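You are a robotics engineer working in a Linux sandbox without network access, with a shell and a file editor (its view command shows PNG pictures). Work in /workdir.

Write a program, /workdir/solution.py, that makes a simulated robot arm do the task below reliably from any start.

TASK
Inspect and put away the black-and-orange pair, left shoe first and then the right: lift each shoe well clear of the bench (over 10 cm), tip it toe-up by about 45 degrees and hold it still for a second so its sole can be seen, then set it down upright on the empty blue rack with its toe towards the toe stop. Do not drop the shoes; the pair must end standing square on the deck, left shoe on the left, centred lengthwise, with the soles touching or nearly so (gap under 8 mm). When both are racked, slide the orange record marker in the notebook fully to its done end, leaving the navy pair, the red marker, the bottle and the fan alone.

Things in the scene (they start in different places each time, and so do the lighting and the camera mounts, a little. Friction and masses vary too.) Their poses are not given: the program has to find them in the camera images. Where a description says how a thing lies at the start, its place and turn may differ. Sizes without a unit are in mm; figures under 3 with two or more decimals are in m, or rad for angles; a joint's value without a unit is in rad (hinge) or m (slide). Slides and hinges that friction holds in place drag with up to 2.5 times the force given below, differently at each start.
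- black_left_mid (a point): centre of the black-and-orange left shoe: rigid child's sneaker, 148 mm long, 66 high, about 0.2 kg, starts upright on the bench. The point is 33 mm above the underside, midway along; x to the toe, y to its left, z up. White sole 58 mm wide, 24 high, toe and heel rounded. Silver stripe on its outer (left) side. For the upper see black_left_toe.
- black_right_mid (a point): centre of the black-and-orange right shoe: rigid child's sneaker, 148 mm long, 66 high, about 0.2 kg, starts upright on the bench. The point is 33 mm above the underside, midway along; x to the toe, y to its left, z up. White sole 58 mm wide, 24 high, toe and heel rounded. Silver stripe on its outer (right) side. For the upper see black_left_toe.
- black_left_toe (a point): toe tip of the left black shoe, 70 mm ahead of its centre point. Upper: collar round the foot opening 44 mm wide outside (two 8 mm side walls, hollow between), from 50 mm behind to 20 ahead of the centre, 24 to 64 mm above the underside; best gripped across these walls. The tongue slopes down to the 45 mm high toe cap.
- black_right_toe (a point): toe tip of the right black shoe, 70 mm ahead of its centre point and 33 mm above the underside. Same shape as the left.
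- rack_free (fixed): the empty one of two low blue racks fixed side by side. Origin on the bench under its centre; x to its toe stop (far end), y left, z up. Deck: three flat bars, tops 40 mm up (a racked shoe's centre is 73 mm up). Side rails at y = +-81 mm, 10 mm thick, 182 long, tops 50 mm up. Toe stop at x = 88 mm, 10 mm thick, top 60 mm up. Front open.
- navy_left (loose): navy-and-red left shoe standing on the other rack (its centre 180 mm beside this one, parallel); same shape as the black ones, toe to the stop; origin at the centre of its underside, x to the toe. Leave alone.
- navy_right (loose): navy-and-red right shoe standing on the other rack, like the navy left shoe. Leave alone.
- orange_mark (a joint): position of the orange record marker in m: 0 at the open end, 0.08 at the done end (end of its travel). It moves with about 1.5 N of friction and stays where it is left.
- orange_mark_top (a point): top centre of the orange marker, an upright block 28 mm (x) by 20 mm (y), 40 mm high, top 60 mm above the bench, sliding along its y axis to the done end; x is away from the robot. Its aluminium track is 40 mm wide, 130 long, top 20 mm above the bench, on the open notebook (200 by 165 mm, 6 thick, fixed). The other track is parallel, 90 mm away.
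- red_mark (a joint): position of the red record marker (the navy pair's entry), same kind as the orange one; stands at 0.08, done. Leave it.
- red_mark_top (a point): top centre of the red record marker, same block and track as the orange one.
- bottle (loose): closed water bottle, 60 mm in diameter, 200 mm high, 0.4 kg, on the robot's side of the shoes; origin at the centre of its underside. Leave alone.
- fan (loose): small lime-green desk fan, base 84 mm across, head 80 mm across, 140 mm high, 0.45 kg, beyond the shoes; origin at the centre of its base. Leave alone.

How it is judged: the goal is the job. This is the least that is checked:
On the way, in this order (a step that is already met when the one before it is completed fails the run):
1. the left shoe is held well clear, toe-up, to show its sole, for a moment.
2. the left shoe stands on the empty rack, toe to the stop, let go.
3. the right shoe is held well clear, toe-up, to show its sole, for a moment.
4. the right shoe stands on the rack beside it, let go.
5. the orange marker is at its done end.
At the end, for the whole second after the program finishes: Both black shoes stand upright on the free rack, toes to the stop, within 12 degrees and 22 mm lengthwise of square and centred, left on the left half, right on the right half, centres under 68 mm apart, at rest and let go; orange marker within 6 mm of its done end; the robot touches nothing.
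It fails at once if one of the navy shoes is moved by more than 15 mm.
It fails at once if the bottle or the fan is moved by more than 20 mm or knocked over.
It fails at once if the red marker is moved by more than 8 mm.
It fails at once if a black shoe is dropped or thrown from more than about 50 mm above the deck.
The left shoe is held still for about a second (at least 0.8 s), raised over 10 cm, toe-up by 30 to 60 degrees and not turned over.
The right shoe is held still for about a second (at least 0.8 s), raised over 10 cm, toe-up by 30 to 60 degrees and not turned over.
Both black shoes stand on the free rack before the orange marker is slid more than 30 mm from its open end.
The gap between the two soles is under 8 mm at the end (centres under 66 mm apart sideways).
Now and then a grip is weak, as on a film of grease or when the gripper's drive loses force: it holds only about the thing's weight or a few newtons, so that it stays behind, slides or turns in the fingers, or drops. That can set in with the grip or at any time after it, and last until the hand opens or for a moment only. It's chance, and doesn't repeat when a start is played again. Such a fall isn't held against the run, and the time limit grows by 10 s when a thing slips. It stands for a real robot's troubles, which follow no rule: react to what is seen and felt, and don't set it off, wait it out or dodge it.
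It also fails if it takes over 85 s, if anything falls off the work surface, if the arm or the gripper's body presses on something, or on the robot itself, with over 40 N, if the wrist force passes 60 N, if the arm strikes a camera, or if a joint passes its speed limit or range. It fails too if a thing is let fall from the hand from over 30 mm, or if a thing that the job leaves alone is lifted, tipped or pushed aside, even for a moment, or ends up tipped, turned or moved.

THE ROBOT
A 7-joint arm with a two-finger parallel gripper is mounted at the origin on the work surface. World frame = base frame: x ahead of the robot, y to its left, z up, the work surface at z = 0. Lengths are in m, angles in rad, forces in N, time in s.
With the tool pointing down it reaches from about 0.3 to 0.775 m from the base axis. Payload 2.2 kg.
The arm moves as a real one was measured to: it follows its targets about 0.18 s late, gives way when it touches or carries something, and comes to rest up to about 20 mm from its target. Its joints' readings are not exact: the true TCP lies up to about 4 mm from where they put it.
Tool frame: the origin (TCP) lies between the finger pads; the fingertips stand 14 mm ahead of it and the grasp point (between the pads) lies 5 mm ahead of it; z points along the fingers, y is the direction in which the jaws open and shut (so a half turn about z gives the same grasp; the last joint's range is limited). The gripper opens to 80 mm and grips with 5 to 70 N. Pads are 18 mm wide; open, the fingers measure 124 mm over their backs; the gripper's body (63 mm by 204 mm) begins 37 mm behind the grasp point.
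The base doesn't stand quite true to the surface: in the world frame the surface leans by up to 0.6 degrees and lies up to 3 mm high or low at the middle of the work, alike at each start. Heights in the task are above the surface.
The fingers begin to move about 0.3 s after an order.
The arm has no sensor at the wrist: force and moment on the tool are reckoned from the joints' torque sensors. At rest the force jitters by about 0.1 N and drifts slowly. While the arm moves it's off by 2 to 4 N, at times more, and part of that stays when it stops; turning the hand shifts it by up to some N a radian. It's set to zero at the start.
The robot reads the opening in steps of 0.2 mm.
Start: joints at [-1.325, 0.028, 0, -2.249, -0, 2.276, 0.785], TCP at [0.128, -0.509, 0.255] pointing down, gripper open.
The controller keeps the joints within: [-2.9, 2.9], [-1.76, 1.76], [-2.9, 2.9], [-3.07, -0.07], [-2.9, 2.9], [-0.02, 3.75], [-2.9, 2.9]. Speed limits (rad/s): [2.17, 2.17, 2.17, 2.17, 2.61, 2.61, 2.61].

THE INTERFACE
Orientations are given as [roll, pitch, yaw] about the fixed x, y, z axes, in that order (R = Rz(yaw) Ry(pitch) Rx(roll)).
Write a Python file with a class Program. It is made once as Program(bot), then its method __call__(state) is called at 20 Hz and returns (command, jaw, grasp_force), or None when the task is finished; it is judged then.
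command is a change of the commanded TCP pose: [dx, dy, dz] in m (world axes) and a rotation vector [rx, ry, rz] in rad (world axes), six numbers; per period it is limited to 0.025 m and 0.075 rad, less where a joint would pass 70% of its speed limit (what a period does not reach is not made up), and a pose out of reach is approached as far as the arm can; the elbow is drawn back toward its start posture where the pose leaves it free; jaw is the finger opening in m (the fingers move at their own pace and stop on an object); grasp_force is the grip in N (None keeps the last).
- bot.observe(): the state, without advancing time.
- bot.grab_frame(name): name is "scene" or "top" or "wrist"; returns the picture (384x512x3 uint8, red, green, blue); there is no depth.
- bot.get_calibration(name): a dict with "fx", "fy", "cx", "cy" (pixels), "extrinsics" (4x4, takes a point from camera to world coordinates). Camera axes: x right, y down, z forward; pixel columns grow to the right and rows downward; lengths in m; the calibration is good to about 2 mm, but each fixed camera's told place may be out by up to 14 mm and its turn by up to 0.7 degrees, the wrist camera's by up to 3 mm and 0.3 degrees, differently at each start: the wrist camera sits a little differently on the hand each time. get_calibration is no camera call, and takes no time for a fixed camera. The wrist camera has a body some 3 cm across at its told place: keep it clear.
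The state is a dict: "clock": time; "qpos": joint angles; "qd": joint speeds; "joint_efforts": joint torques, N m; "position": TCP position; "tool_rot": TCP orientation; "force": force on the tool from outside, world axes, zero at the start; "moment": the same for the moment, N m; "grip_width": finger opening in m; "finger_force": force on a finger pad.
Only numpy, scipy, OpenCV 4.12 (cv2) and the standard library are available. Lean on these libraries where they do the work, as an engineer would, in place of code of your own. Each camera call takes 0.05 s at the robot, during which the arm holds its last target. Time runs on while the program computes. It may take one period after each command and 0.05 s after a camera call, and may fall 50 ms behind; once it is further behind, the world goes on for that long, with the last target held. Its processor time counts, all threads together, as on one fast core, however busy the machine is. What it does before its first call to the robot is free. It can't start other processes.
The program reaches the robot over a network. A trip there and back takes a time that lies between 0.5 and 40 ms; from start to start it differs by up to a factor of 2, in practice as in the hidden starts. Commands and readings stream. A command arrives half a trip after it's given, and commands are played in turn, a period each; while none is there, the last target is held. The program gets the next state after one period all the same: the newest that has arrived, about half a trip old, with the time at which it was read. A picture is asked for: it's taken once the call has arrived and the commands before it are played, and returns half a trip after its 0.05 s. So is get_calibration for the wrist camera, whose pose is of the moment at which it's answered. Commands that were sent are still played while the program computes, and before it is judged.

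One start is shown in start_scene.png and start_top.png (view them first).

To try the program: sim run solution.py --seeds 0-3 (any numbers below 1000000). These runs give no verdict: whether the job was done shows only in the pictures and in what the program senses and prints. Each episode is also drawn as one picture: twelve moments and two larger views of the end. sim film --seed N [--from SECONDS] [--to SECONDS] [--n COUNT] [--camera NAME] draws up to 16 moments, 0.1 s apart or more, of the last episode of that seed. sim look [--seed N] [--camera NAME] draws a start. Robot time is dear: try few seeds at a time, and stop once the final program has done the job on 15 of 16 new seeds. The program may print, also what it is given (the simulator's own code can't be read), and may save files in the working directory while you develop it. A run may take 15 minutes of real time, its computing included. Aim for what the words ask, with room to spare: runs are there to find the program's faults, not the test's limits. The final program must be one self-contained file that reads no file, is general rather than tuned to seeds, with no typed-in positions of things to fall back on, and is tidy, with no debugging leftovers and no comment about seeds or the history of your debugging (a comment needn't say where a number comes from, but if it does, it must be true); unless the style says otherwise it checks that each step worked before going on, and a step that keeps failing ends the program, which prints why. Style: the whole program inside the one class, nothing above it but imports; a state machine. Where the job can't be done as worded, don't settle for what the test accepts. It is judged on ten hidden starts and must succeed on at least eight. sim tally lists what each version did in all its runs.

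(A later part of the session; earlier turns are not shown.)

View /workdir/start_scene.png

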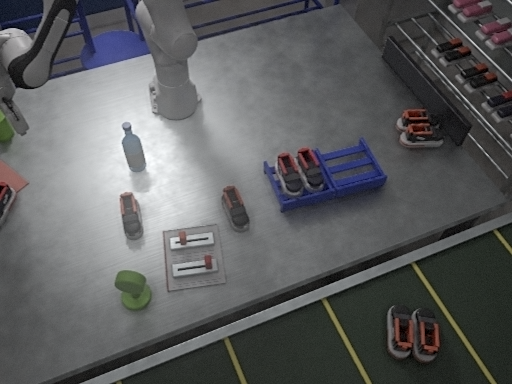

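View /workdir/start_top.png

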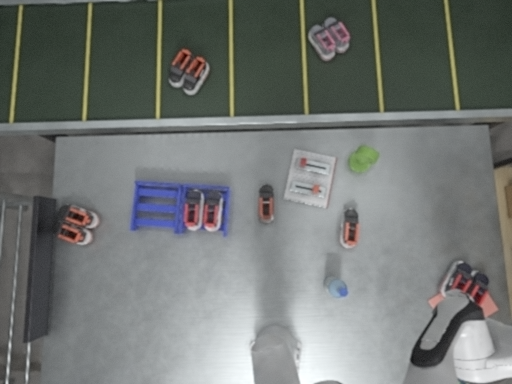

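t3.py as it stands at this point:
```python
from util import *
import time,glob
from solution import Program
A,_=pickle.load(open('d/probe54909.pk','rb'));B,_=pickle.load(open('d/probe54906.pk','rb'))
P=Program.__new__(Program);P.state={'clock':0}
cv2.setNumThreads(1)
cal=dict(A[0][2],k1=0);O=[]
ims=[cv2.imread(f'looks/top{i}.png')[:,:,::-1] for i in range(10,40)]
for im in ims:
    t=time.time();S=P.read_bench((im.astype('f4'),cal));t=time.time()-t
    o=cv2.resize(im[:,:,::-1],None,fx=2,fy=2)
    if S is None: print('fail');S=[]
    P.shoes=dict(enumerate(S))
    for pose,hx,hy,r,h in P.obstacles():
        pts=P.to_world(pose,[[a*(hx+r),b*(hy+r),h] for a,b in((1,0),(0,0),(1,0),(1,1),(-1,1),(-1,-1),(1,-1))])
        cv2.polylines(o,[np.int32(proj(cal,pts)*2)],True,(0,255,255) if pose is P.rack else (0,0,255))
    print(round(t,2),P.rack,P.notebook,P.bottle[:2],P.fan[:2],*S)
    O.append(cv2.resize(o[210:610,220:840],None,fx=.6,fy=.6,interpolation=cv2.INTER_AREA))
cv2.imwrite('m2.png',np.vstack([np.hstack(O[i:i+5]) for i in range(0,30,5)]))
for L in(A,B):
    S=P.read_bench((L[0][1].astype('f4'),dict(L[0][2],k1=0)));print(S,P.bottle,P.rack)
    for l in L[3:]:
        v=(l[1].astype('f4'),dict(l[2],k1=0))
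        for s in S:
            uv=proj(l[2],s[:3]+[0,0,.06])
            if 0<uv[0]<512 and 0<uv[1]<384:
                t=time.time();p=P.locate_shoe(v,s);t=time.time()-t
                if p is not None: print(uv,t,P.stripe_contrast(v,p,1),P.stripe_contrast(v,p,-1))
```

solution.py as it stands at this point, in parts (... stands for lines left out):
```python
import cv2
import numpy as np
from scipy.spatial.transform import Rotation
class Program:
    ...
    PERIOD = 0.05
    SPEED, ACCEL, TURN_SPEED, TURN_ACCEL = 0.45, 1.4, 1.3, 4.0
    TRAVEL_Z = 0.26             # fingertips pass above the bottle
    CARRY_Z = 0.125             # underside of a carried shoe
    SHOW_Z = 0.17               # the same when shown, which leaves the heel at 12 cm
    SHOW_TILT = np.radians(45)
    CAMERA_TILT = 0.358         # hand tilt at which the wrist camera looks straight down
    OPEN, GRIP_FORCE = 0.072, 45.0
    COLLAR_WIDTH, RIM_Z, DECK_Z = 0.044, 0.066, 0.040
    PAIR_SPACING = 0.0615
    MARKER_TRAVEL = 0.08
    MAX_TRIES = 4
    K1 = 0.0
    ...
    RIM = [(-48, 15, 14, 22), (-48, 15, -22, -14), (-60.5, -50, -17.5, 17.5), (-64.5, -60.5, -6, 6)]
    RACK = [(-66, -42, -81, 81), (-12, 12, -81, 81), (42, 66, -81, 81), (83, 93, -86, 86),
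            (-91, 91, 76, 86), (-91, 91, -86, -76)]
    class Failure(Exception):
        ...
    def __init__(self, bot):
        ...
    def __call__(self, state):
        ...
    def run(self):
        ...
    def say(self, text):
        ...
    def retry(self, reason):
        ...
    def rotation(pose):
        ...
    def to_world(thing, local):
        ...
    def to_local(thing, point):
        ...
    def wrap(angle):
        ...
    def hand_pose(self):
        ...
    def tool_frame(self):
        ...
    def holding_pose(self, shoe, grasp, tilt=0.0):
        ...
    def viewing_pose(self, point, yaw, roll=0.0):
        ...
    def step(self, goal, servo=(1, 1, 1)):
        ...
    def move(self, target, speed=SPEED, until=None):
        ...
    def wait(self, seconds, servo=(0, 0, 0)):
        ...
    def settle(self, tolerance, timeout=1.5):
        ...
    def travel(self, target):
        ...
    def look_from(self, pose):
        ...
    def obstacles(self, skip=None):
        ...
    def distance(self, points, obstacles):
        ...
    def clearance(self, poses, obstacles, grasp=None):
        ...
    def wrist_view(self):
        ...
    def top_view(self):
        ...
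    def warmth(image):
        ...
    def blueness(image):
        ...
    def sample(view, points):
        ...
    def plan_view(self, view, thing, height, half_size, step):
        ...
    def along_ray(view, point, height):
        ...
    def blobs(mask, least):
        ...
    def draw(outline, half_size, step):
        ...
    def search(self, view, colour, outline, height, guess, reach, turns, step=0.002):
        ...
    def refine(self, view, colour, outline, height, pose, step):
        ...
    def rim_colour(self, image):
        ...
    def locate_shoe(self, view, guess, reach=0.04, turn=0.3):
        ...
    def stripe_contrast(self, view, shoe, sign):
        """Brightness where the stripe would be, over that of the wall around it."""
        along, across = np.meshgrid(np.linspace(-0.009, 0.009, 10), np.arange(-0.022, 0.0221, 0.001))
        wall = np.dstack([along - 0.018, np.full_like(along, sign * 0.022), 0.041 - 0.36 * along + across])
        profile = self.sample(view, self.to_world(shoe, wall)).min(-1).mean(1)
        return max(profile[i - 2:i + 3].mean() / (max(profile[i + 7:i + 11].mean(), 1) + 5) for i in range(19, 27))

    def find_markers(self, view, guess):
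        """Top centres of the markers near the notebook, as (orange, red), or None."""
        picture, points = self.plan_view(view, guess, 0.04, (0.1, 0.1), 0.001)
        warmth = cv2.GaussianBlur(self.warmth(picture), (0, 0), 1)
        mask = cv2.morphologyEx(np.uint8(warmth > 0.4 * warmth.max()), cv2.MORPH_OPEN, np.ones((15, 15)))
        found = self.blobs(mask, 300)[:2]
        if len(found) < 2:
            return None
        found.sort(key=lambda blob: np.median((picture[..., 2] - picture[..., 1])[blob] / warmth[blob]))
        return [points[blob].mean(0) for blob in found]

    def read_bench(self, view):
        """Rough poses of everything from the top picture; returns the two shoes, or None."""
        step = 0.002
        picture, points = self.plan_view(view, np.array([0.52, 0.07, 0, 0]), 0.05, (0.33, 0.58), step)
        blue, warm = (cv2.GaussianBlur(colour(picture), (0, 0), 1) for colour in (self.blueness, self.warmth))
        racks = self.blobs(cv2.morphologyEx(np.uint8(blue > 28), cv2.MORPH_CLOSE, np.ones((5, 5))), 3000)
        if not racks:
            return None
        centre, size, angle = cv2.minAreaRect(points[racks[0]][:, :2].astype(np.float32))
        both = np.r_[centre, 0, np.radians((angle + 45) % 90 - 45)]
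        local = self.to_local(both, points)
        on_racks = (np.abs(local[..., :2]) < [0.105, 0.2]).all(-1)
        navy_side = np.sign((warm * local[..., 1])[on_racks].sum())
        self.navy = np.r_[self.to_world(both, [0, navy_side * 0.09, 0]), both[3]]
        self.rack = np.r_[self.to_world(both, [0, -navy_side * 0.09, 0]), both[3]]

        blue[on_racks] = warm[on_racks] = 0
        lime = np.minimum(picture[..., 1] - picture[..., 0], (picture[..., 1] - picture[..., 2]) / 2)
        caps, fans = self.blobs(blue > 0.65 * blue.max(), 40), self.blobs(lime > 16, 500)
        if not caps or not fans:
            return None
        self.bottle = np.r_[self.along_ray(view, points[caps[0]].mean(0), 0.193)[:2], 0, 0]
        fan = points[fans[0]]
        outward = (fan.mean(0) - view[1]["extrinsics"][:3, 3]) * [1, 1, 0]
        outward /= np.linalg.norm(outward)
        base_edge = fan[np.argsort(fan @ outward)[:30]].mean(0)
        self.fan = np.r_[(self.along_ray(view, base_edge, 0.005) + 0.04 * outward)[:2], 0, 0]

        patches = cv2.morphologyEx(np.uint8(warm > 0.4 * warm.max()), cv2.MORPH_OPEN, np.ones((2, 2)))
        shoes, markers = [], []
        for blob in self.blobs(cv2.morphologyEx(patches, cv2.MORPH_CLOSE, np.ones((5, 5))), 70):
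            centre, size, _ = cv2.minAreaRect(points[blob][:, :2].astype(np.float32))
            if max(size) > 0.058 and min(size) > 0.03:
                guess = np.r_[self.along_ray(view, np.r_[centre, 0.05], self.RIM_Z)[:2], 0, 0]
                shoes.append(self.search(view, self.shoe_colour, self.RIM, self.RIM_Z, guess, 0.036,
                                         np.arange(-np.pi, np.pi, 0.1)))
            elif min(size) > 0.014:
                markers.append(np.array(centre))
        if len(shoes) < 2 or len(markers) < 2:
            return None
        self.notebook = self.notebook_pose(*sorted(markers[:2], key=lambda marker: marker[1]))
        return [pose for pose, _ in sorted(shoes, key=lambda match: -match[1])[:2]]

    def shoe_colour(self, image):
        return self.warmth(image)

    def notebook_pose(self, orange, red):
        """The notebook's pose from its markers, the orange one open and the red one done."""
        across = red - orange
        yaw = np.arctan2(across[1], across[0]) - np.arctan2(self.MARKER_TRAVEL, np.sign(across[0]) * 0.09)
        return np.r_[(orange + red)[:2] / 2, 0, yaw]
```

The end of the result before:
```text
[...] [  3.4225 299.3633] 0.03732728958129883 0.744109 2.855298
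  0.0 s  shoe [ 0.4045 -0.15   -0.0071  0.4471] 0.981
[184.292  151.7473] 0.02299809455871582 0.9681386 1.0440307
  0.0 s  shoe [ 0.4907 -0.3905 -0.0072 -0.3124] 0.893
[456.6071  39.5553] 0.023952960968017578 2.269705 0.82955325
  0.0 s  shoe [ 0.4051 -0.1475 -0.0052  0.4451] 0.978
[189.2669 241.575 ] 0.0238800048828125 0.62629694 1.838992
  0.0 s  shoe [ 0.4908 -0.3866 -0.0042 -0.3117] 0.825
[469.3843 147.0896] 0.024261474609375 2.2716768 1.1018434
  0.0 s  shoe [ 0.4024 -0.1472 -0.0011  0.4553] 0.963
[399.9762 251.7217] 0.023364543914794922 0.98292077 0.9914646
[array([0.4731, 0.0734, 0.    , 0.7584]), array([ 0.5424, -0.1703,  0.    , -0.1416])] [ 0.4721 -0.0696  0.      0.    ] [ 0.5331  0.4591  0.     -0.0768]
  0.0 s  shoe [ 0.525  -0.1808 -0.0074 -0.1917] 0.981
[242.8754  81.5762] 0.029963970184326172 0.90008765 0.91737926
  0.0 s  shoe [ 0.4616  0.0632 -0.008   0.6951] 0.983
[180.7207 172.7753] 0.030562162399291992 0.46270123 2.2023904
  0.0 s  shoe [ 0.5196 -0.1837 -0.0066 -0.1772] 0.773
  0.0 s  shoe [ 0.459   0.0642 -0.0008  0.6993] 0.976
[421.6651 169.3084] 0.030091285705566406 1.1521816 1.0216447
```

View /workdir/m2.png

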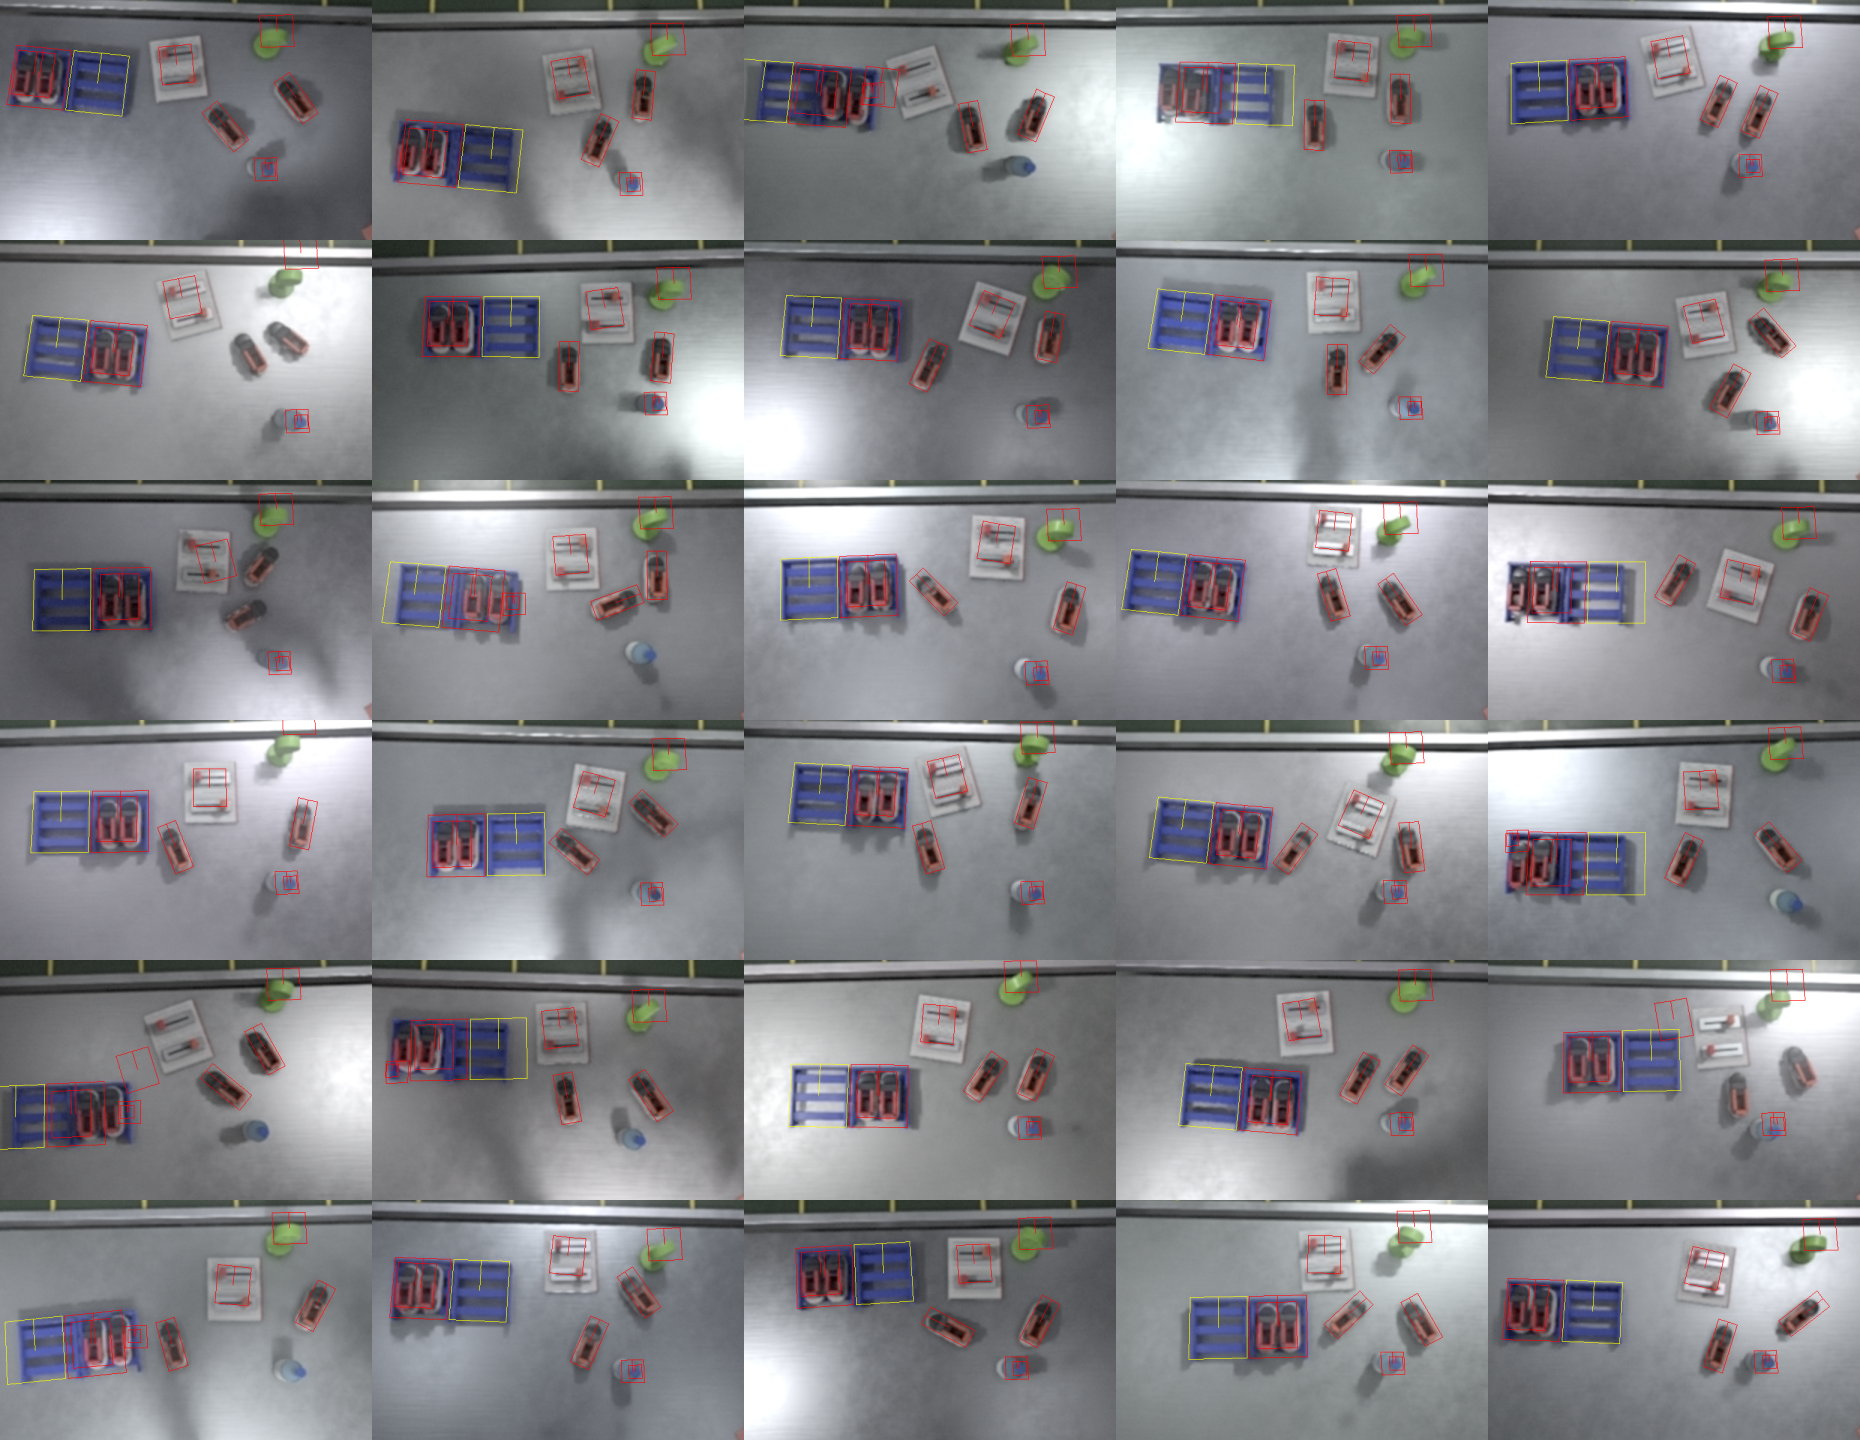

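```bash
cd /workdir; python3 - <<'E'
s=open('solution.py').read()
i=s.index('    def read_bench');j=s.index('    def notebook_pose')
s=s[:i]+'''    def bench_view(self, view):
        """The whole bench within reach, from above."""
        return self.plan_view(view, np.array([0.5, 0.06, 0, 0]), 0.05, (0.32, 0.56), 0.002)

    def covers(self, thing, points, half_size):
        return (np.abs(self.to_local(thing, points)[..., :2]) < half_size).all(-1)

    def read_bench(self, view):
        """Rough poses of everything from the top picture; returns the two shoes, or None."""
        picture, points = self.bench_view(view)
        blue, warm = (cv2.GaussianBlur(colour(picture), (0, 0), 1) for colour in (self.blueness, self.warmth))
        racks = self.blobs(cv2.morphologyEx(np.uint8(blue > 28), cv2.MORPH_CLOSE, np.ones((5, 5))), 3000)
        if not racks:
            return None
        guess = np.r_[points[racks[0]].mean(0)[:2], 0, 0]
        self.rack, _ = self.search(view, self.blueness, self.RACK, 0.045, guess, 0.12, np.arange(-0.5, 0.5, 0.04))
        beside = [np.r_[self.to_world(self.rack, [0, y, 0]), self.rack[3]] for y in (-0.18, 0.18)]
        self.navy = max(beside, key=lambda rack: blue[self.covers(rack, points, 0.09)].sum())
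        on_racks = self.covers(self.rack, points, 0.108) | self.covers(self.navy, points, 0.108)
        blue[on_racks] = warm[on_racks] = 0

        lime = cv2.GaussianBlur(picture[..., 1] - (picture[..., 0] + picture[..., 2]) / 2, (0, 0), 1)
        caps, fans = self.blobs(blue > 0.65 * blue.max(), 40), self.blobs(lime > 0.45 * lime.max(), 400)
        if not caps or not fans:
            return None
        self.bottle = np.r_[self.along_ray(view, points[caps[0]].mean(0), 0.193)[:2], 0, 0]
        fan, _ = cv2.minEnclosingCircle(points[fans[0]][:, :2].astype(np.float32))
        self.fan = np.r_[self.along_ray(view, np.r_[fan, 0.05], 0.06)[:2], 0, 0]

        matches = []
        for blob in self.blobs(cv2.morphologyEx(np.uint8(warm > 20), cv2.MORPH_CLOSE, np.ones((7, 7))), 350)[:4]:
            guess = np.r_[points[blob].mean(0)[:2], 0, 0]
            matches.append(self.search(view, self.warmth, self.RIM, self.RIM_Z, guess, 0.04,
                                       np.arange(-np.pi, np.pi, 0.1)))
        shoes = [pose for pose, score in sorted(matches, key=lambda match: -match[1])[:2] if score > 0.6]
        if len(shoes) < 2:
            return None
        for shoe in shoes:
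            warm[self.covers(shoe, points, (0.085, 0.04))] = 0
        warm = cv2.GaussianBlur(warm, (0, 0), 4)
        markers = []
        for _ in range(2):
            markers.append(points.reshape(-1, 3)[warm.argmax()])
            apart = np.linalg.norm(points - markers[0], axis=-1)
            warm[np.abs(apart - np.hypot(0.09, self.MARKER_TRAVEL)) > 0.025] = 0
        self.notebook = self.notebook_pose(*sorted(markers, key=lambda marker: marker[1]))
        return shoes

'''+s[j:]
open('solution.py','w').write(s)
E
python3 t3.py | head -33
```

View /workdir/m2.png

```text
0.51 [ 0.5977  0.2985  0.     -0.1   ] [0.651  0.053  0.     0.0826] [ 0.334  -0.1791] [ 0.7183 -0.2341] [ 0.4612 -0.0858  0.      0.6584] [ 0.5423 -0.3005  0.      0.5584]
0.34 [ 0.3712  0.2599  0.     -0.1   ] [ 0.609  -0.012   0.      0.1481] [ 0.2959 -0.1591] [ 0.6952 -0.2873] [ 0.4185 -0.0918  0.     -0.4416] [ 0.5513 -0.2295  0.     -0.1416]
0.33 [ 0.5721  0.4657  0.     -0.1   ] [0.608  0.067  0.     0.1971] [ 0.3399 -0.225 ] [ 0.6942 -0.2545] [ 0.4591 -0.0963  0.      0.1584] [ 0.4903 -0.2871  0.     -0.4416]
0.33 [ 0.5596  0.2096  0.     -0.06  ] [ 0.659 -0.13   0.    -0.12 ] [ 0.3533 -0.2312] [ 0.7154 -0.2962] [ 0.4658 -0.006   0.     -0.0416] [ 0.5412 -0.266   0.     -0.0416]
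0.33 [0.5735 0.4375 0.     0.02  ] [0.673  0.036  0.     0.1668] [ 0.3435 -0.1708] [ 0.7104 -0.2929] [ 0.4987 -0.2251  0.     -0.4416] [ 0.5353 -0.1046  0.     -0.4416]
0.34 [ 0.523   0.4193  0.     -0.14  ] [0.665  0.021  0.     0.2041] [ 0.3011 -0.261 ] [ 0.7222 -0.2859] [ 0.5031 -0.1666  0.      0.4584] [ 0.5458 -0.2803  0.      0.8584]
0.33 [ 0.5826  0.1759  0.     -0.02  ] [ 0.634  -0.117   0.      0.1129] [ 0.348  -0.2276] [ 0.6823 -0.305 ] [ 0.4621 -0.0021  0.     -0.0416] [ 0.4835 -0.2816  0.     -0.1416]
0.35 [ 0.5879  0.3893  0.     -0.06  ] [ 0.616  -0.164   0.     -0.4386] [ 0.3133 -0.2533] [ 0.71   -0.3457] [ 0.4651  0.0353  0.     -0.4416] [ 0.5451 -0.3343  0.     -0.2416]
0.33 [ 0.6037  0.3921  0.     -0.14  ] [ 0.673  -0.066   0.     -0.0796] [ 0.3353 -0.2566] [ 0.7209 -0.3318] [ 0.5097 -0.2093  0.     -0.7416] [ 0.4507 -0.0728  0.     -0.0416]
0.33 [ 0.5175  0.3174  0.     -0.1   ] [ 0.597 -0.065  0.     0.223] [ 0.2973 -0.2148] [ 0.7032 -0.2845] [ 0.3869 -0.1346  0.     -0.5416] [ 0.5567 -0.2656  0.      0.6584]
0.34 [ 0.4874  0.4039  0.     -0.02  ] [ 0.609  -0.021   0.     -0.1738] [ 0.2974 -0.2136] [ 0.7209 -0.2356] [ 0.4349 -0.1533  0.     -1.0416] [ 0.5869 -0.2092  0.     -0.7416]
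0.32 [ 0.502   0.4316  0.     -0.1   ] [ 0.619  -0.014   0.      0.0519] [ 0.3207 -0.2037] [ 0.715  -0.2594] [ 0.4728 -0.1444  0.     -1.1416] [ 0.5487 -0.2689  0.     -0.0416]
0.34 [0.5244 0.3947 0.     0.02  ] [ 0.653  -0.179   0.     -0.1922] [ 0.2709 -0.2474] [ 0.6763 -0.3576] [0.5057 0.0192 0.     0.7584] [ 0.4489 -0.3822  0.     -0.3416]
0.33 [ 0.5436  0.4749  0.     -0.1   ] [ 0.691  -0.074   0.     -0.1481] [ 0.3117 -0.1642] [ 0.6951 -0.2555] [ 0.4961 -0.0628  0.      0.2584] [ 0.4773 -0.2602  0.      0.5584]
0.35 [ 0.5063  0.2745  0.     -0.06  ] [ 0.531  -0.172   0.     -0.2512] [ 0.2755 -0.2541] [ 0.6823 -0.3308] [ 0.5414  0.0255  0.     -0.5416] [ 0.4321 -0.3705  0.     -0.3416]
0.35 [ 0.5416  0.4055  0.     -0.02  ] [ 0.639  -0.048   0.     -0.0254] [ 0.3504 -0.2364] [ 0.7655 -0.2783] [ 0.5242 -0.3216  0.     -0.2416] [0.462  0.0635 0.     0.3584]
0.37 [0.4686 0.1574 0.     0.02  ] [ 0.619  -0.084   0.     -0.3194] [ 0.3205 -0.2165] [ 0.706  -0.2931] [ 0.4457 -0.0167  0.      0.8584] [ 0.5554 -0.2583  0.      0.7584]
0.38 [ 0.6264  0.3635  0.     -0.06  ] [ 0.675  -0.029   0.      0.2041] [ 0.3231 -0.2391] [ 0.7546 -0.2892] [0.4594 0.0352 0.     0.2584] [ 0.5867 -0.2761  0.     -0.3416]
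0.42 [ 0.5165  0.3896  0.     -0.14  ] [ 0.554  -0.152   0.     -0.4386] [ 0.3265 -0.2146] [ 0.7279 -0.2743] [ 0.4553  0.0511  0.     -0.6416] [ 0.4554 -0.2944  0.      0.0584]
0.44 [ 0.4127  0.2734  0.     -0.02  ] [ 0.632  -0.057   0.      0.0319] [ 0.2948 -0.2805] [ 0.7451 -0.2974] [ 0.4215  0.0039  0.     -0.4416] [ 0.4551 -0.2782  0.      0.5584]
0.44 [0.3822 0.4665 0.     0.02  ] [0.627  0.054  0.     0.2892] [ 0.3296 -0.1652] [ 0.7398 -0.2555] [ 0.4604 -0.0864  0.      0.8584] [ 0.5708 -0.2081  0.      0.4584]
0.37 [ 0.5732  0.2745  0.     -0.06  ] [0.638  0.02   0.     0.0978] [ 0.3063 -0.1765] [ 0.6777 -0.234 ] [0.4258 0.004  0.     0.1584] [ 0.4284 -0.2424  0.      0.5584]
0.42 [ 0.4394  0.3654  0.     -0.02  ] [ 0.651  -0.      0.     -0.0958] [ 0.336  -0.2318] [ 0.7665 -0.2396] [ 0.4889 -0.1357  0.     -0.6416] [ 0.4897 -0.2846  0.     -0.4416]
0.35 [ 0.4341  0.3042  0.     -0.1   ] [0.667  0.025  0.     0.1436] [ 0.3467 -0.2334] [ 0.737  -0.3041] [ 0.4842 -0.1432  0.     -0.5416] [ 0.5051 -0.2837  0.     -0.6416]
0.33 [ 0.5378  0.1026  0.     -0.02  ] [ 0.623  -0.116   0.      0.1289] [ 0.3289 -0.2283] [ 0.7175 -0.28  ] [ 0.52   -0.354   0.      0.3584] [ 0.4409 -0.1647  0.     -0.0416]
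0.34 [0.4006 0.4443 0.     0.1   ] [ 0.583  -0.117   0.     -0.1145] [ 0.3259 -0.2616] [ 0.7279 -0.2763] [0.4109 0.0751 0.     0.2584] [ 0.5171 -0.3585  0.     -0.5416]
0.33 [ 0.5732  0.2637  0.     -0.06  ] [ 0.676  -0.005   0.     -0.1336] [ 0.3289 -0.1652] [ 0.6793 -0.2783] [ 0.4103 -0.0603  0.     -0.4416] [ 0.5584 -0.2159  0.      0.5584]
0.33 [0.6254 0.1704 0.     0.02  ] [ 0.652  -0.111   0.      0.0274] [ 0.3365 -0.1977] [ 0.711  -0.2763] [ 0.458  -0.0229  0.      1.0584] [ 0.4705 -0.2959  0.     -0.5416]
0.37 [ 0.4603  0.281   0.     -0.02  ] [ 0.68   -0.046   0.     -0.0409] [ 0.349  -0.2093] [ 0.7179 -0.2951] [ 0.494  -0.1082  0.     -0.8416] [ 0.4733 -0.3255  0.      0.4584]
0.38 [ 0.5093  0.2782  0.     -0.06  ] [ 0.636 -0.069  0.    -0.263] [ 0.353  -0.2125] [ 0.6981 -0.3873] [ 0.4024 -0.1048  0.     -0.3416] [ 0.4902 -0.3565  0.     -0.9416]
[array([ 0.4004, -0.1244,  0.    ,  0.4584]), array([ 0.4948, -0.3576,  0.    , -0.3416])] [ 0.3006 -0.2429  0.      0.    ] [0.5444 0.2788 0.     0.1   ]
  0.0 s  shoe [ 0.4152 -0.1301 -0.0403  0.4287] 0.958
[  4.6947 298.6849] 0.03457212448120117 0.7442615 2.8533125
```

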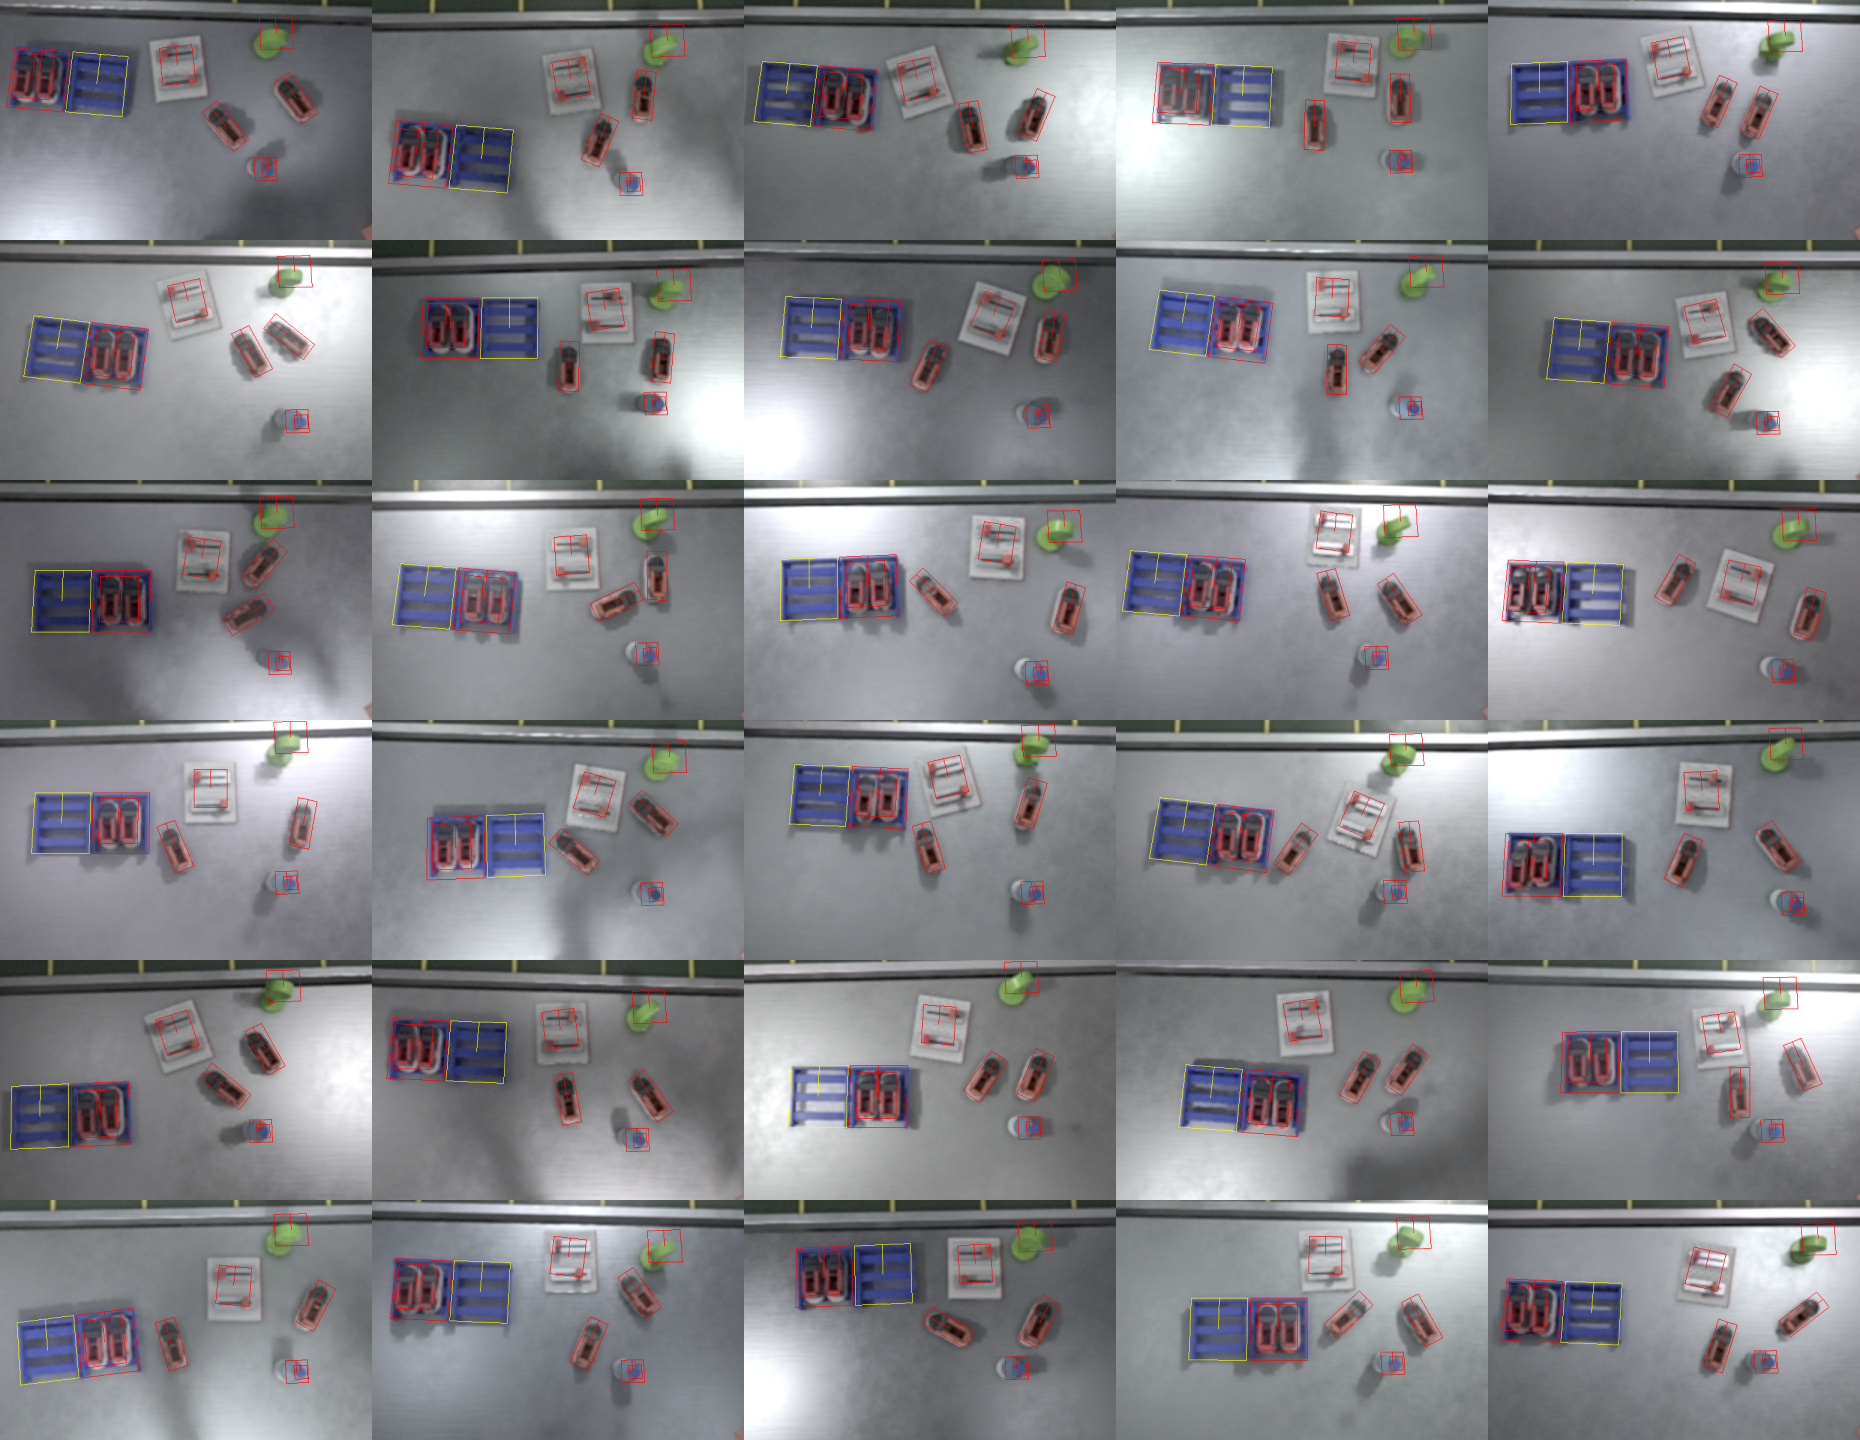

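```bash
cd /workdir; cat >> solution.py <<'E'

    # ------------------------------------------------------------------ planning

    def plan_grasp(self, shoe):
        """The grasp, and the pose to come in from, that keep the hand clearest of other things."""
        obstacles, options = self.obstacles(skip=self.side), []
        for lean in (0.0, -0.18, -0.33, 0.18):
            for x in (-0.006, 0.004, -0.018):
                grasp = np.array([x, 0.057, lean])
                end = self.holding_pose(shoe, grasp)
                entry = end + np.r_[-np.tan(lean) * 0.18 * np.array([np.cos(shoe[3]), np.sin(shoe[3])]), 0.18, 0, 0, 0]
                room = self.clearance(np.linspace(entry, end, 5), obstacles)
                options.append((min(room, 0.025) - 0.02 * abs(lean) - 0.2 * abs(x + 0.006), room, grasp, entry))
        return max(options, key=lambda option: option[0])[1:]

    def slot(self, side):
        """Where a shoe is to stand on the rack."""
        across = self.PAIR_SPACING / 2 * (1 if side == "left" else -1)
        return np.r_[self.to_world(self.rack, [0, across, self.DECK_Z]), self.rack[3]]

    def plan_show(self):
        """An open place on the way to the rack to show the held shoe; returns the hand's poses."""
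        obstacles, slot = self.obstacles(skip=self.side), self.slot(self.side)
        x, y, turn = np.meshgrid(np.arange(0.2, 0.66, 0.025), np.arange(-0.35, 0.5, 0.025), (-0.6, 0, 0.6))
        spots = np.column_stack([x.ravel(), y.ravel(), np.full(x.size, self.SHOW_Z), slot[3] + turn.ravel()])
        heading = np.column_stack([np.cos(spots[:, 3]), np.sin(spots[:, 3])])
        reach, wrist_reach = (np.linalg.norm(spots[:, :2] - back * heading, axis=1) for back in (0, 0.21))
        room = self.distance(spots[:, :3] * [1, 1, 0], obstacles)
        cost = (np.linalg.norm(spots[:, :2] - self.goal[:2], axis=1) + np.linalg.norm(spots[:, :2] - slot[:2], axis=1)
                + 0.1 * np.abs(turn.ravel()) - 6 * np.minimum(room, 0.14))
        cost[(reach < 0.38) | (reach > 0.64) | (wrist_reach < 0.27)] = np.inf
        for spot in spots[np.argsort(cost)[:60]]:
            level, tipped = (self.holding_pose(spot, self.grasp, tilt) for tilt in (0, self.SHOW_TILT))
            if self.clearance(np.linspace(level, tipped, 4), obstacles, self.grasp) > 0.03:
                return level, tipped
        raise self.Failure("no room to show the shoe")

    def carry(self, target):
        """Moves the held shoe to a pose, as low as the things on the way allow."""
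        obstacles = self.obstacles(skip=self.side)
        if self.clearance(np.linspace(self.goal, target, 14)[1:-1], obstacles, self.grasp) < 0.02:
            for pose in (self.goal, target):
                yield from self.move(np.r_[pose[:2], self.TRAVEL_Z + 0.04, pose[3:]])
        yield from self.move(target)

    def feel(self, target, speed, limit):
        """Creeps towards a pose until something pushes back; returns whether it did."""
        way = (target - self.goal)[:3]
        steps = int(np.linalg.norm(way) / speed / self.PERIOD) + 1
        way = way / np.linalg.norm(way)
        resting = self.state["force"] @ way
        for pose in np.linspace(self.goal, target, steps + 1)[1:]:
            yield from self.step(pose, 1 - np.abs(way))
            if resting - self.state["force"] @ way > limit:
                return True
        return False

    # -------------------------------------------------------------------- states

    def survey(self):
        self.unnamed = self.read_bench(self.top_view())
        if self.unnamed is None:
            self.retry("the top camera does not show everything")
            yield from self.wait(0.2)
            return "survey"
        self.unnamed.sort(key=lambda shoe: np.linalg.norm(shoe[:2] - self.goal[:2]))
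        return "tell_apart"

    def tell_apart(self):
        """Looks at the shoes from the side until a stripe shows; it marks the outer side."""
        for index, sign in ((0, 1), (1, 1), (0, -1), (1, -1)):
            shoe = self.unnamed[index]
            pose = self.viewing_pose(self.to_world(shoe, [-0.015, 0, 0.05]), shoe[3], -sign * 0.45)
            view = yield from self.look_from(pose)
            seen = self.locate_shoe(view, shoe)
            if seen is None:
                continue
            shift = seen[:2] - shoe[:2]
            for thing in (*self.unnamed, self.bottle, self.fan, self.notebook, self.rack, self.navy):
                thing[:2] += shift
            contrast = self.stripe_contrast(view, seen, sign)
            self.say(f"stripe {index} {sign} {contrast:.2f}")
            if contrast > 1.6:
                names = ("left", "right") if sign > 0 else ("right", "left")
                self.shoes = dict(zip(names, (seen, self.unnamed[1 - index])))
                return "find_bottle"
        self.retry("no stripe seen")
        return "tell_apart"

    def find_bottle(self):
        """Takes a close look at the bottle if the hand will have to work next to it."""
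        if min(np.linalg.norm(shoe[:2] - self.bottle[:2]) for shoe in self.shoes.values()) < 0.18:
            view = yield from self.look_from(self.viewing_pose(self.bottle[:3] + [0, 0, 0.2], self.goal[3]))
            picture, points = self.plan_view(view, self.bottle, 0.195, (0.05, 0.05), 0.001)
            blue = cv2.GaussianBlur(self.blueness(picture), (0, 0), 2)
            caps = self.blobs(blue > max(0.7 * blue.max(), 30), 300)
            if not caps:
                self.retry("the bottle's cap is not seen")
                return "find_bottle"
            self.say(f"bottle {self.bottle} {points[caps[0]].mean(0)}")
            self.bottle[:2] = points[caps[0]].mean(0)[:2]
        return "find_rack"

    def find_rack(self):
        view = yield from self.look_from(self.viewing_pose(self.to_world(self.rack, [-0.02, 0, 0.04]), self.rack[3]))
        pose, _ = self.search(view, self.blueness, self.RACK, 0.044, self.rack, 0.04, np.arange(-0.12, 0.13, 0.04))
        pose, score = self.refine(view, self.blueness, self.RACK, 0.044, pose, 0.0015)
        self.say(f"rack {pose.round(4)} {score:.3f}")
        if score < 0.7:
            self.retry("the rack is not seen clearly")
            return "find_rack"
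        navy_side = np.sign(self.to_local(self.rack, self.navy)[1])
        self.rack, self.navy = pose, np.r_[self.to_world(pose, [0, navy_side * 0.18, 0]), pose[3]]
        return "find_shoe"

    def find_shoe(self):
        shoe = self.shoes[self.side]
        view = yield from self.look_from(self.viewing_pose(self.to_world(shoe, [-0.02, 0, self.RIM_Z]), shoe[3]))
        seen = self.locate_shoe(view, shoe)
        if seen is None:
            self.retry(f"the {self.side} shoe is not seen upright")
            return "find_shoe"
        self.shoes[self.side] = seen
        return "grip"

    def grip(self):
        shoe = self.shoes[self.side]
        self.jaw = self.OPEN
        room, self.grasp, entry = self.plan_grasp(shoe)
        self.say(f"grasp {self.grasp} room {room:.3f}")
        end = self.holding_pose(shoe, self.grasp)
        yield from self.move(entry)
        yield from self.move(end, 0.25)
        yield from self.settle(0.002)
        self.jaw = 0.0
        yield from self.wait(1.0)
        self.grasp[:2] = self.to_local(shoe, self.state["position"])[::2]
        self.say(f"width {self.state['grip_width']:.4f} {self.grasp}")
        self.wrist_view()
        yield from self.move(end + (entry - end) * self.CARRY_Z / 0.18, 0.3)
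        self.wrist_view()
        return "show"

    def show(self):
        level, tipped = self.plan_show()
        self.say(f"show at {tipped.round(3)}")
        yield from self.carry(level)
        yield from self.move(tipped)
        yield from self.wait(0.6)
        self.wrist_view()
        yield from self.wait(1.1)
        self.wrist_view()
        return "place"

    def place(self):
        end = self.holding_pose(self.slot(self.side), self.grasp)
        yield from self.carry(end + [0, 0, 0.09, 0, 0, 0])
        yield from self.wait(0.2, (1, 1, 1))
        self.wrist_view()
        yield from self.move(end + [0, 0, 0.012, 0, 0, 0], 0.12)
        yield from self.settle(0.001)
        touched = yield from self.feel(end - [0, 0, 0.02, 0, 0, 0], 0.02, 7)
        self.say(f"touch {touched} {self.to_local(self.slot(self.side), self.state['position']) - [self.grasp[0], 0, self.grasp[1]]}")
        self.wrist_view()
        self.jaw = self.COLLAR_WIDTH + 0.005
        yield from self.wait(0.7)
        self.wrist_view()
        yield from self.move(end + [0, 0, 0.05, 0, 0, 0], 0.08)
        self.jaw = self.OPEN
        self.shoes[self.side] = self.slot(self.side)
        return "check_rack"

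    def check_rack(self):
        view = yield from self.look_from(self.viewing_pose(self.to_world(self.rack, [-0.02, 0, 0.1]), self.rack[3]))
        for side in ("left", "right")[:1 + (self.side == "right")]:
            seen = self.locate_shoe(view, self.slot(side), 0.02, 0.2)
            if seen is not None:
                self.say(f"{side} on rack {self.to_local(self.rack, seen).round(4)} {seen[3] - self.rack[3]:.3f}")
        if self.side == "left":
            self.side = "right"
            return "find_shoe"
        return "find_marker"

    def find_marker(self):
        view = yield from self.look_from(self.viewing_pose(self.notebook[:3] + [0, 0, 0.04], self.notebook[3]))
        markers = self.find_markers(view, self.notebook)
        self.say(f"markers {markers}")
        self.notebook = self.notebook_pose(*markers)
        self.marker = markers[0]
        return "slide_marker"

    def slide_marker(self):
        self.jaw = 0.0
        track = np.r_[self.marker[:2], 0, self.notebook[3]]
        start, end = (np.r_[self.to_world(track, [0, y, 0.052]), track[3] + np.pi / 2, 0, 0] for y in (-0.032, 0.08))
        self.say(f"room {self.clearance(np.linspace(start, end, 4), self.obstacles('markers'))}")
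        yield from self.travel(start + [0, 0, 0.15, 0, 0, 0])
        yield from self.move(start, 0.25)
        yield from self.settle(0.003)
        stopped = yield from self.feel(end, 0.05, 12)
        self.say(f"stopped {stopped} {self.to_local(track, self.state['position'])}")
        yield from self.move(np.r_[self.to_world(track, [0, 0.05, 0.052]), end[3:]])
        view = yield from self.look_from(self.viewing_pose(self.notebook[:3] + [0, 0, 0.04], self.notebook[3]))
        self.say(f"{self.to_local(track, self.find_markers(view, self.notebook))}")
        return "done"
E
cat > wrap.txt <<'E'


import pickle, time, os
Base = Program
class Program(Base):
    def __init__(s, bot):
        np.set_printoptions(precision=4, suppress=True, linewidth=200)
        s.tag = f"{int(time.time())%100000}_{np.random.default_rng().integers(1000)}"
        s.f = open(f"/workdir/d/{s.tag}.pk", "wb"); print("TAG", s.tag)
        super().__init__(bot)
    def dump(s, *x):
        pickle.dump(x, s.f); s.f.flush()
    def say(s, t):
        s.dump("say", s.state["clock"], t); super().say(t)
    def __call__(s, st):
        out = super().__call__(st)
        s.dump("st", st, s.goal, out)
        return out
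    def wrist_view(s):
        v = super().wrist_view(); s.dump("wrist", s.state, v[0].astype("u1"), v[1]); return v
    def top_view(s):
        v = super().top_view(); s.dump("top", s.state, v[0].astype("u1"), v[1]); return v
E
cat >> util.py <<'E'
def load(tag):
    import glob
    f=open(glob.glob(f'/workdir/d/*{tag}*.pk')[0],'rb');o=[]
    try:
        while 1:o.append(pickle.load(f))
    except Exception:return o
def sheet(tag,name='m.png',cols=5,sc=.75,t0=0,t1=999):
    I=[]
    for r in load(tag):
        if r[0] in('wrist','top') and t0<=r[1]['clock']<=t1:
            i=cv2.resize(r[2][:,:,::-1],None,fx=sc,fy=sc,interpolation=cv2.INTER_AREA);cv2.putText(i,f"{len(I)} t={r[1]['clock']:.1f}",(4,16),0,.55,(0,255,255),1);I.append(i)
    while len(I)%cols:I.append(I[0]*0)
    cv2.imwrite(name,np.vstack([np.hstack(I[i:i+cols]) for i in range(0,len(I),cols)]))
def trace(tag,t0,t1,k=1):
    for r in [r for r in load(tag) if r[0]=='st' and t0<=r[1]['clock']<=t1][::k]:
        s=r[1];print(f"{s['clock']:.2f}",r[2][:3],((s['position']-r[2][:3])*1000).round(1),s['force'].round(1),f"w{s['grip_width']*1000:.1f} f{s['finger_force']:.1f}")
E
cat solution.py wrap.txt > dev.py; sim run dev.py --seeds 1
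```

```text
seed 1: ran (61.08 s, 0.27 s of it while the program computed)
  peaks (forces smoothed over 0.04 s; joint_speed as a share of its limit): {'wrist_N': 15.13, 'joint_speed': 0.74}
  printed:
    TAG 16138_431
      0.0 s  survey
      0.0 s  tell_apart
      2.3 s  shoe [ 0.5035 -0.3802 -0.0056 -0.322 ] 0.967
      2.3 s  stripe 0 1 2.03
      2.3 s  find_bottle
      3.8 s  bottle [ 0.3093 -0.2655  0.      0.    ] [ 0.3095 -0.2617  0.195 ]
      3.8 s  find_rack
      6.2 s  rack [0.5573 0.2626 0.004  0.067 ] 0.927
      6.2 s  find_shoe
      8.9 s  shoe [ 0.5001 -0.379  -0.0068 -0.3156] 0.981
      8.9 s  grip
      8.9 s  grasp [-0.006  0.057  0.   ] room 0.072
     13.2 s  width 0.0438 [-0.0047  0.058   0.    ]
     14.1 s  show
     14.1 s  show at [ 0.456 -0.328  0.208  0.067  0.785  0.   ]
     17.6 s  place
     24.2 s  touch False [-0.0014 -0.0177 -0.0083]
     26.5 s  check_rack
     28.3 s  shoe [0.5596 0.297  0.0353 0.0738] 0.988
     28.3 s  left on rack [0.0047 0.0342 0.0312] 0.007
     28.3 s  find_shoe
     30.4 s  shoe [ 0.4037 -0.1477 -0.0083  0.4572] 0.977
     30.4 s  grip
     30.4 s  grasp [-0.006  0.057  0.   ] room 0.034
     34.8 s  width 0.0438 [-0.0077  0.0575  0.    ]
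     35.6 s  show
     35.6 s  show at [ 0.364 -0.129  0.205  0.667  0.785  0.   ]
     39.0 s  place
     44.9 s  touch True [-0.0023 -0.0596 -0.0009]
     47.1 s  check_rack
     49.0 s  shoe [0.5596 0.297  0.0351 0.074 ] 0.989
     49.0 s  left on rack [0.0046 0.0341 0.0311] 0.007
     49.0 s  shoe [0.566  0.2091 0.0428 0.0591] 0.986
     49.0 s  right on rack [ 0.0052 -0.0539  0.0388] -0.008
     49.0 s  find_marker
     50.5 s  markers [array([ 0.6486, -0.039 ,  0.04  ]), array([0.5597, 0.0311, 0.04  ])]
     50.5 s  slide_marker
     50.5 s  room 0.0691874272770226
     56.1 s  stopped True [-0.003   0.0418  0.0514]
     59.8 s  [[ 0.0079  0.0632  0.04  ]
     [-0.0848  0.0747  0.04  ]]
     59.8 s  job done
seed 1 drawn, picture: /workdir/pics/film_3_1.png
1 run
```

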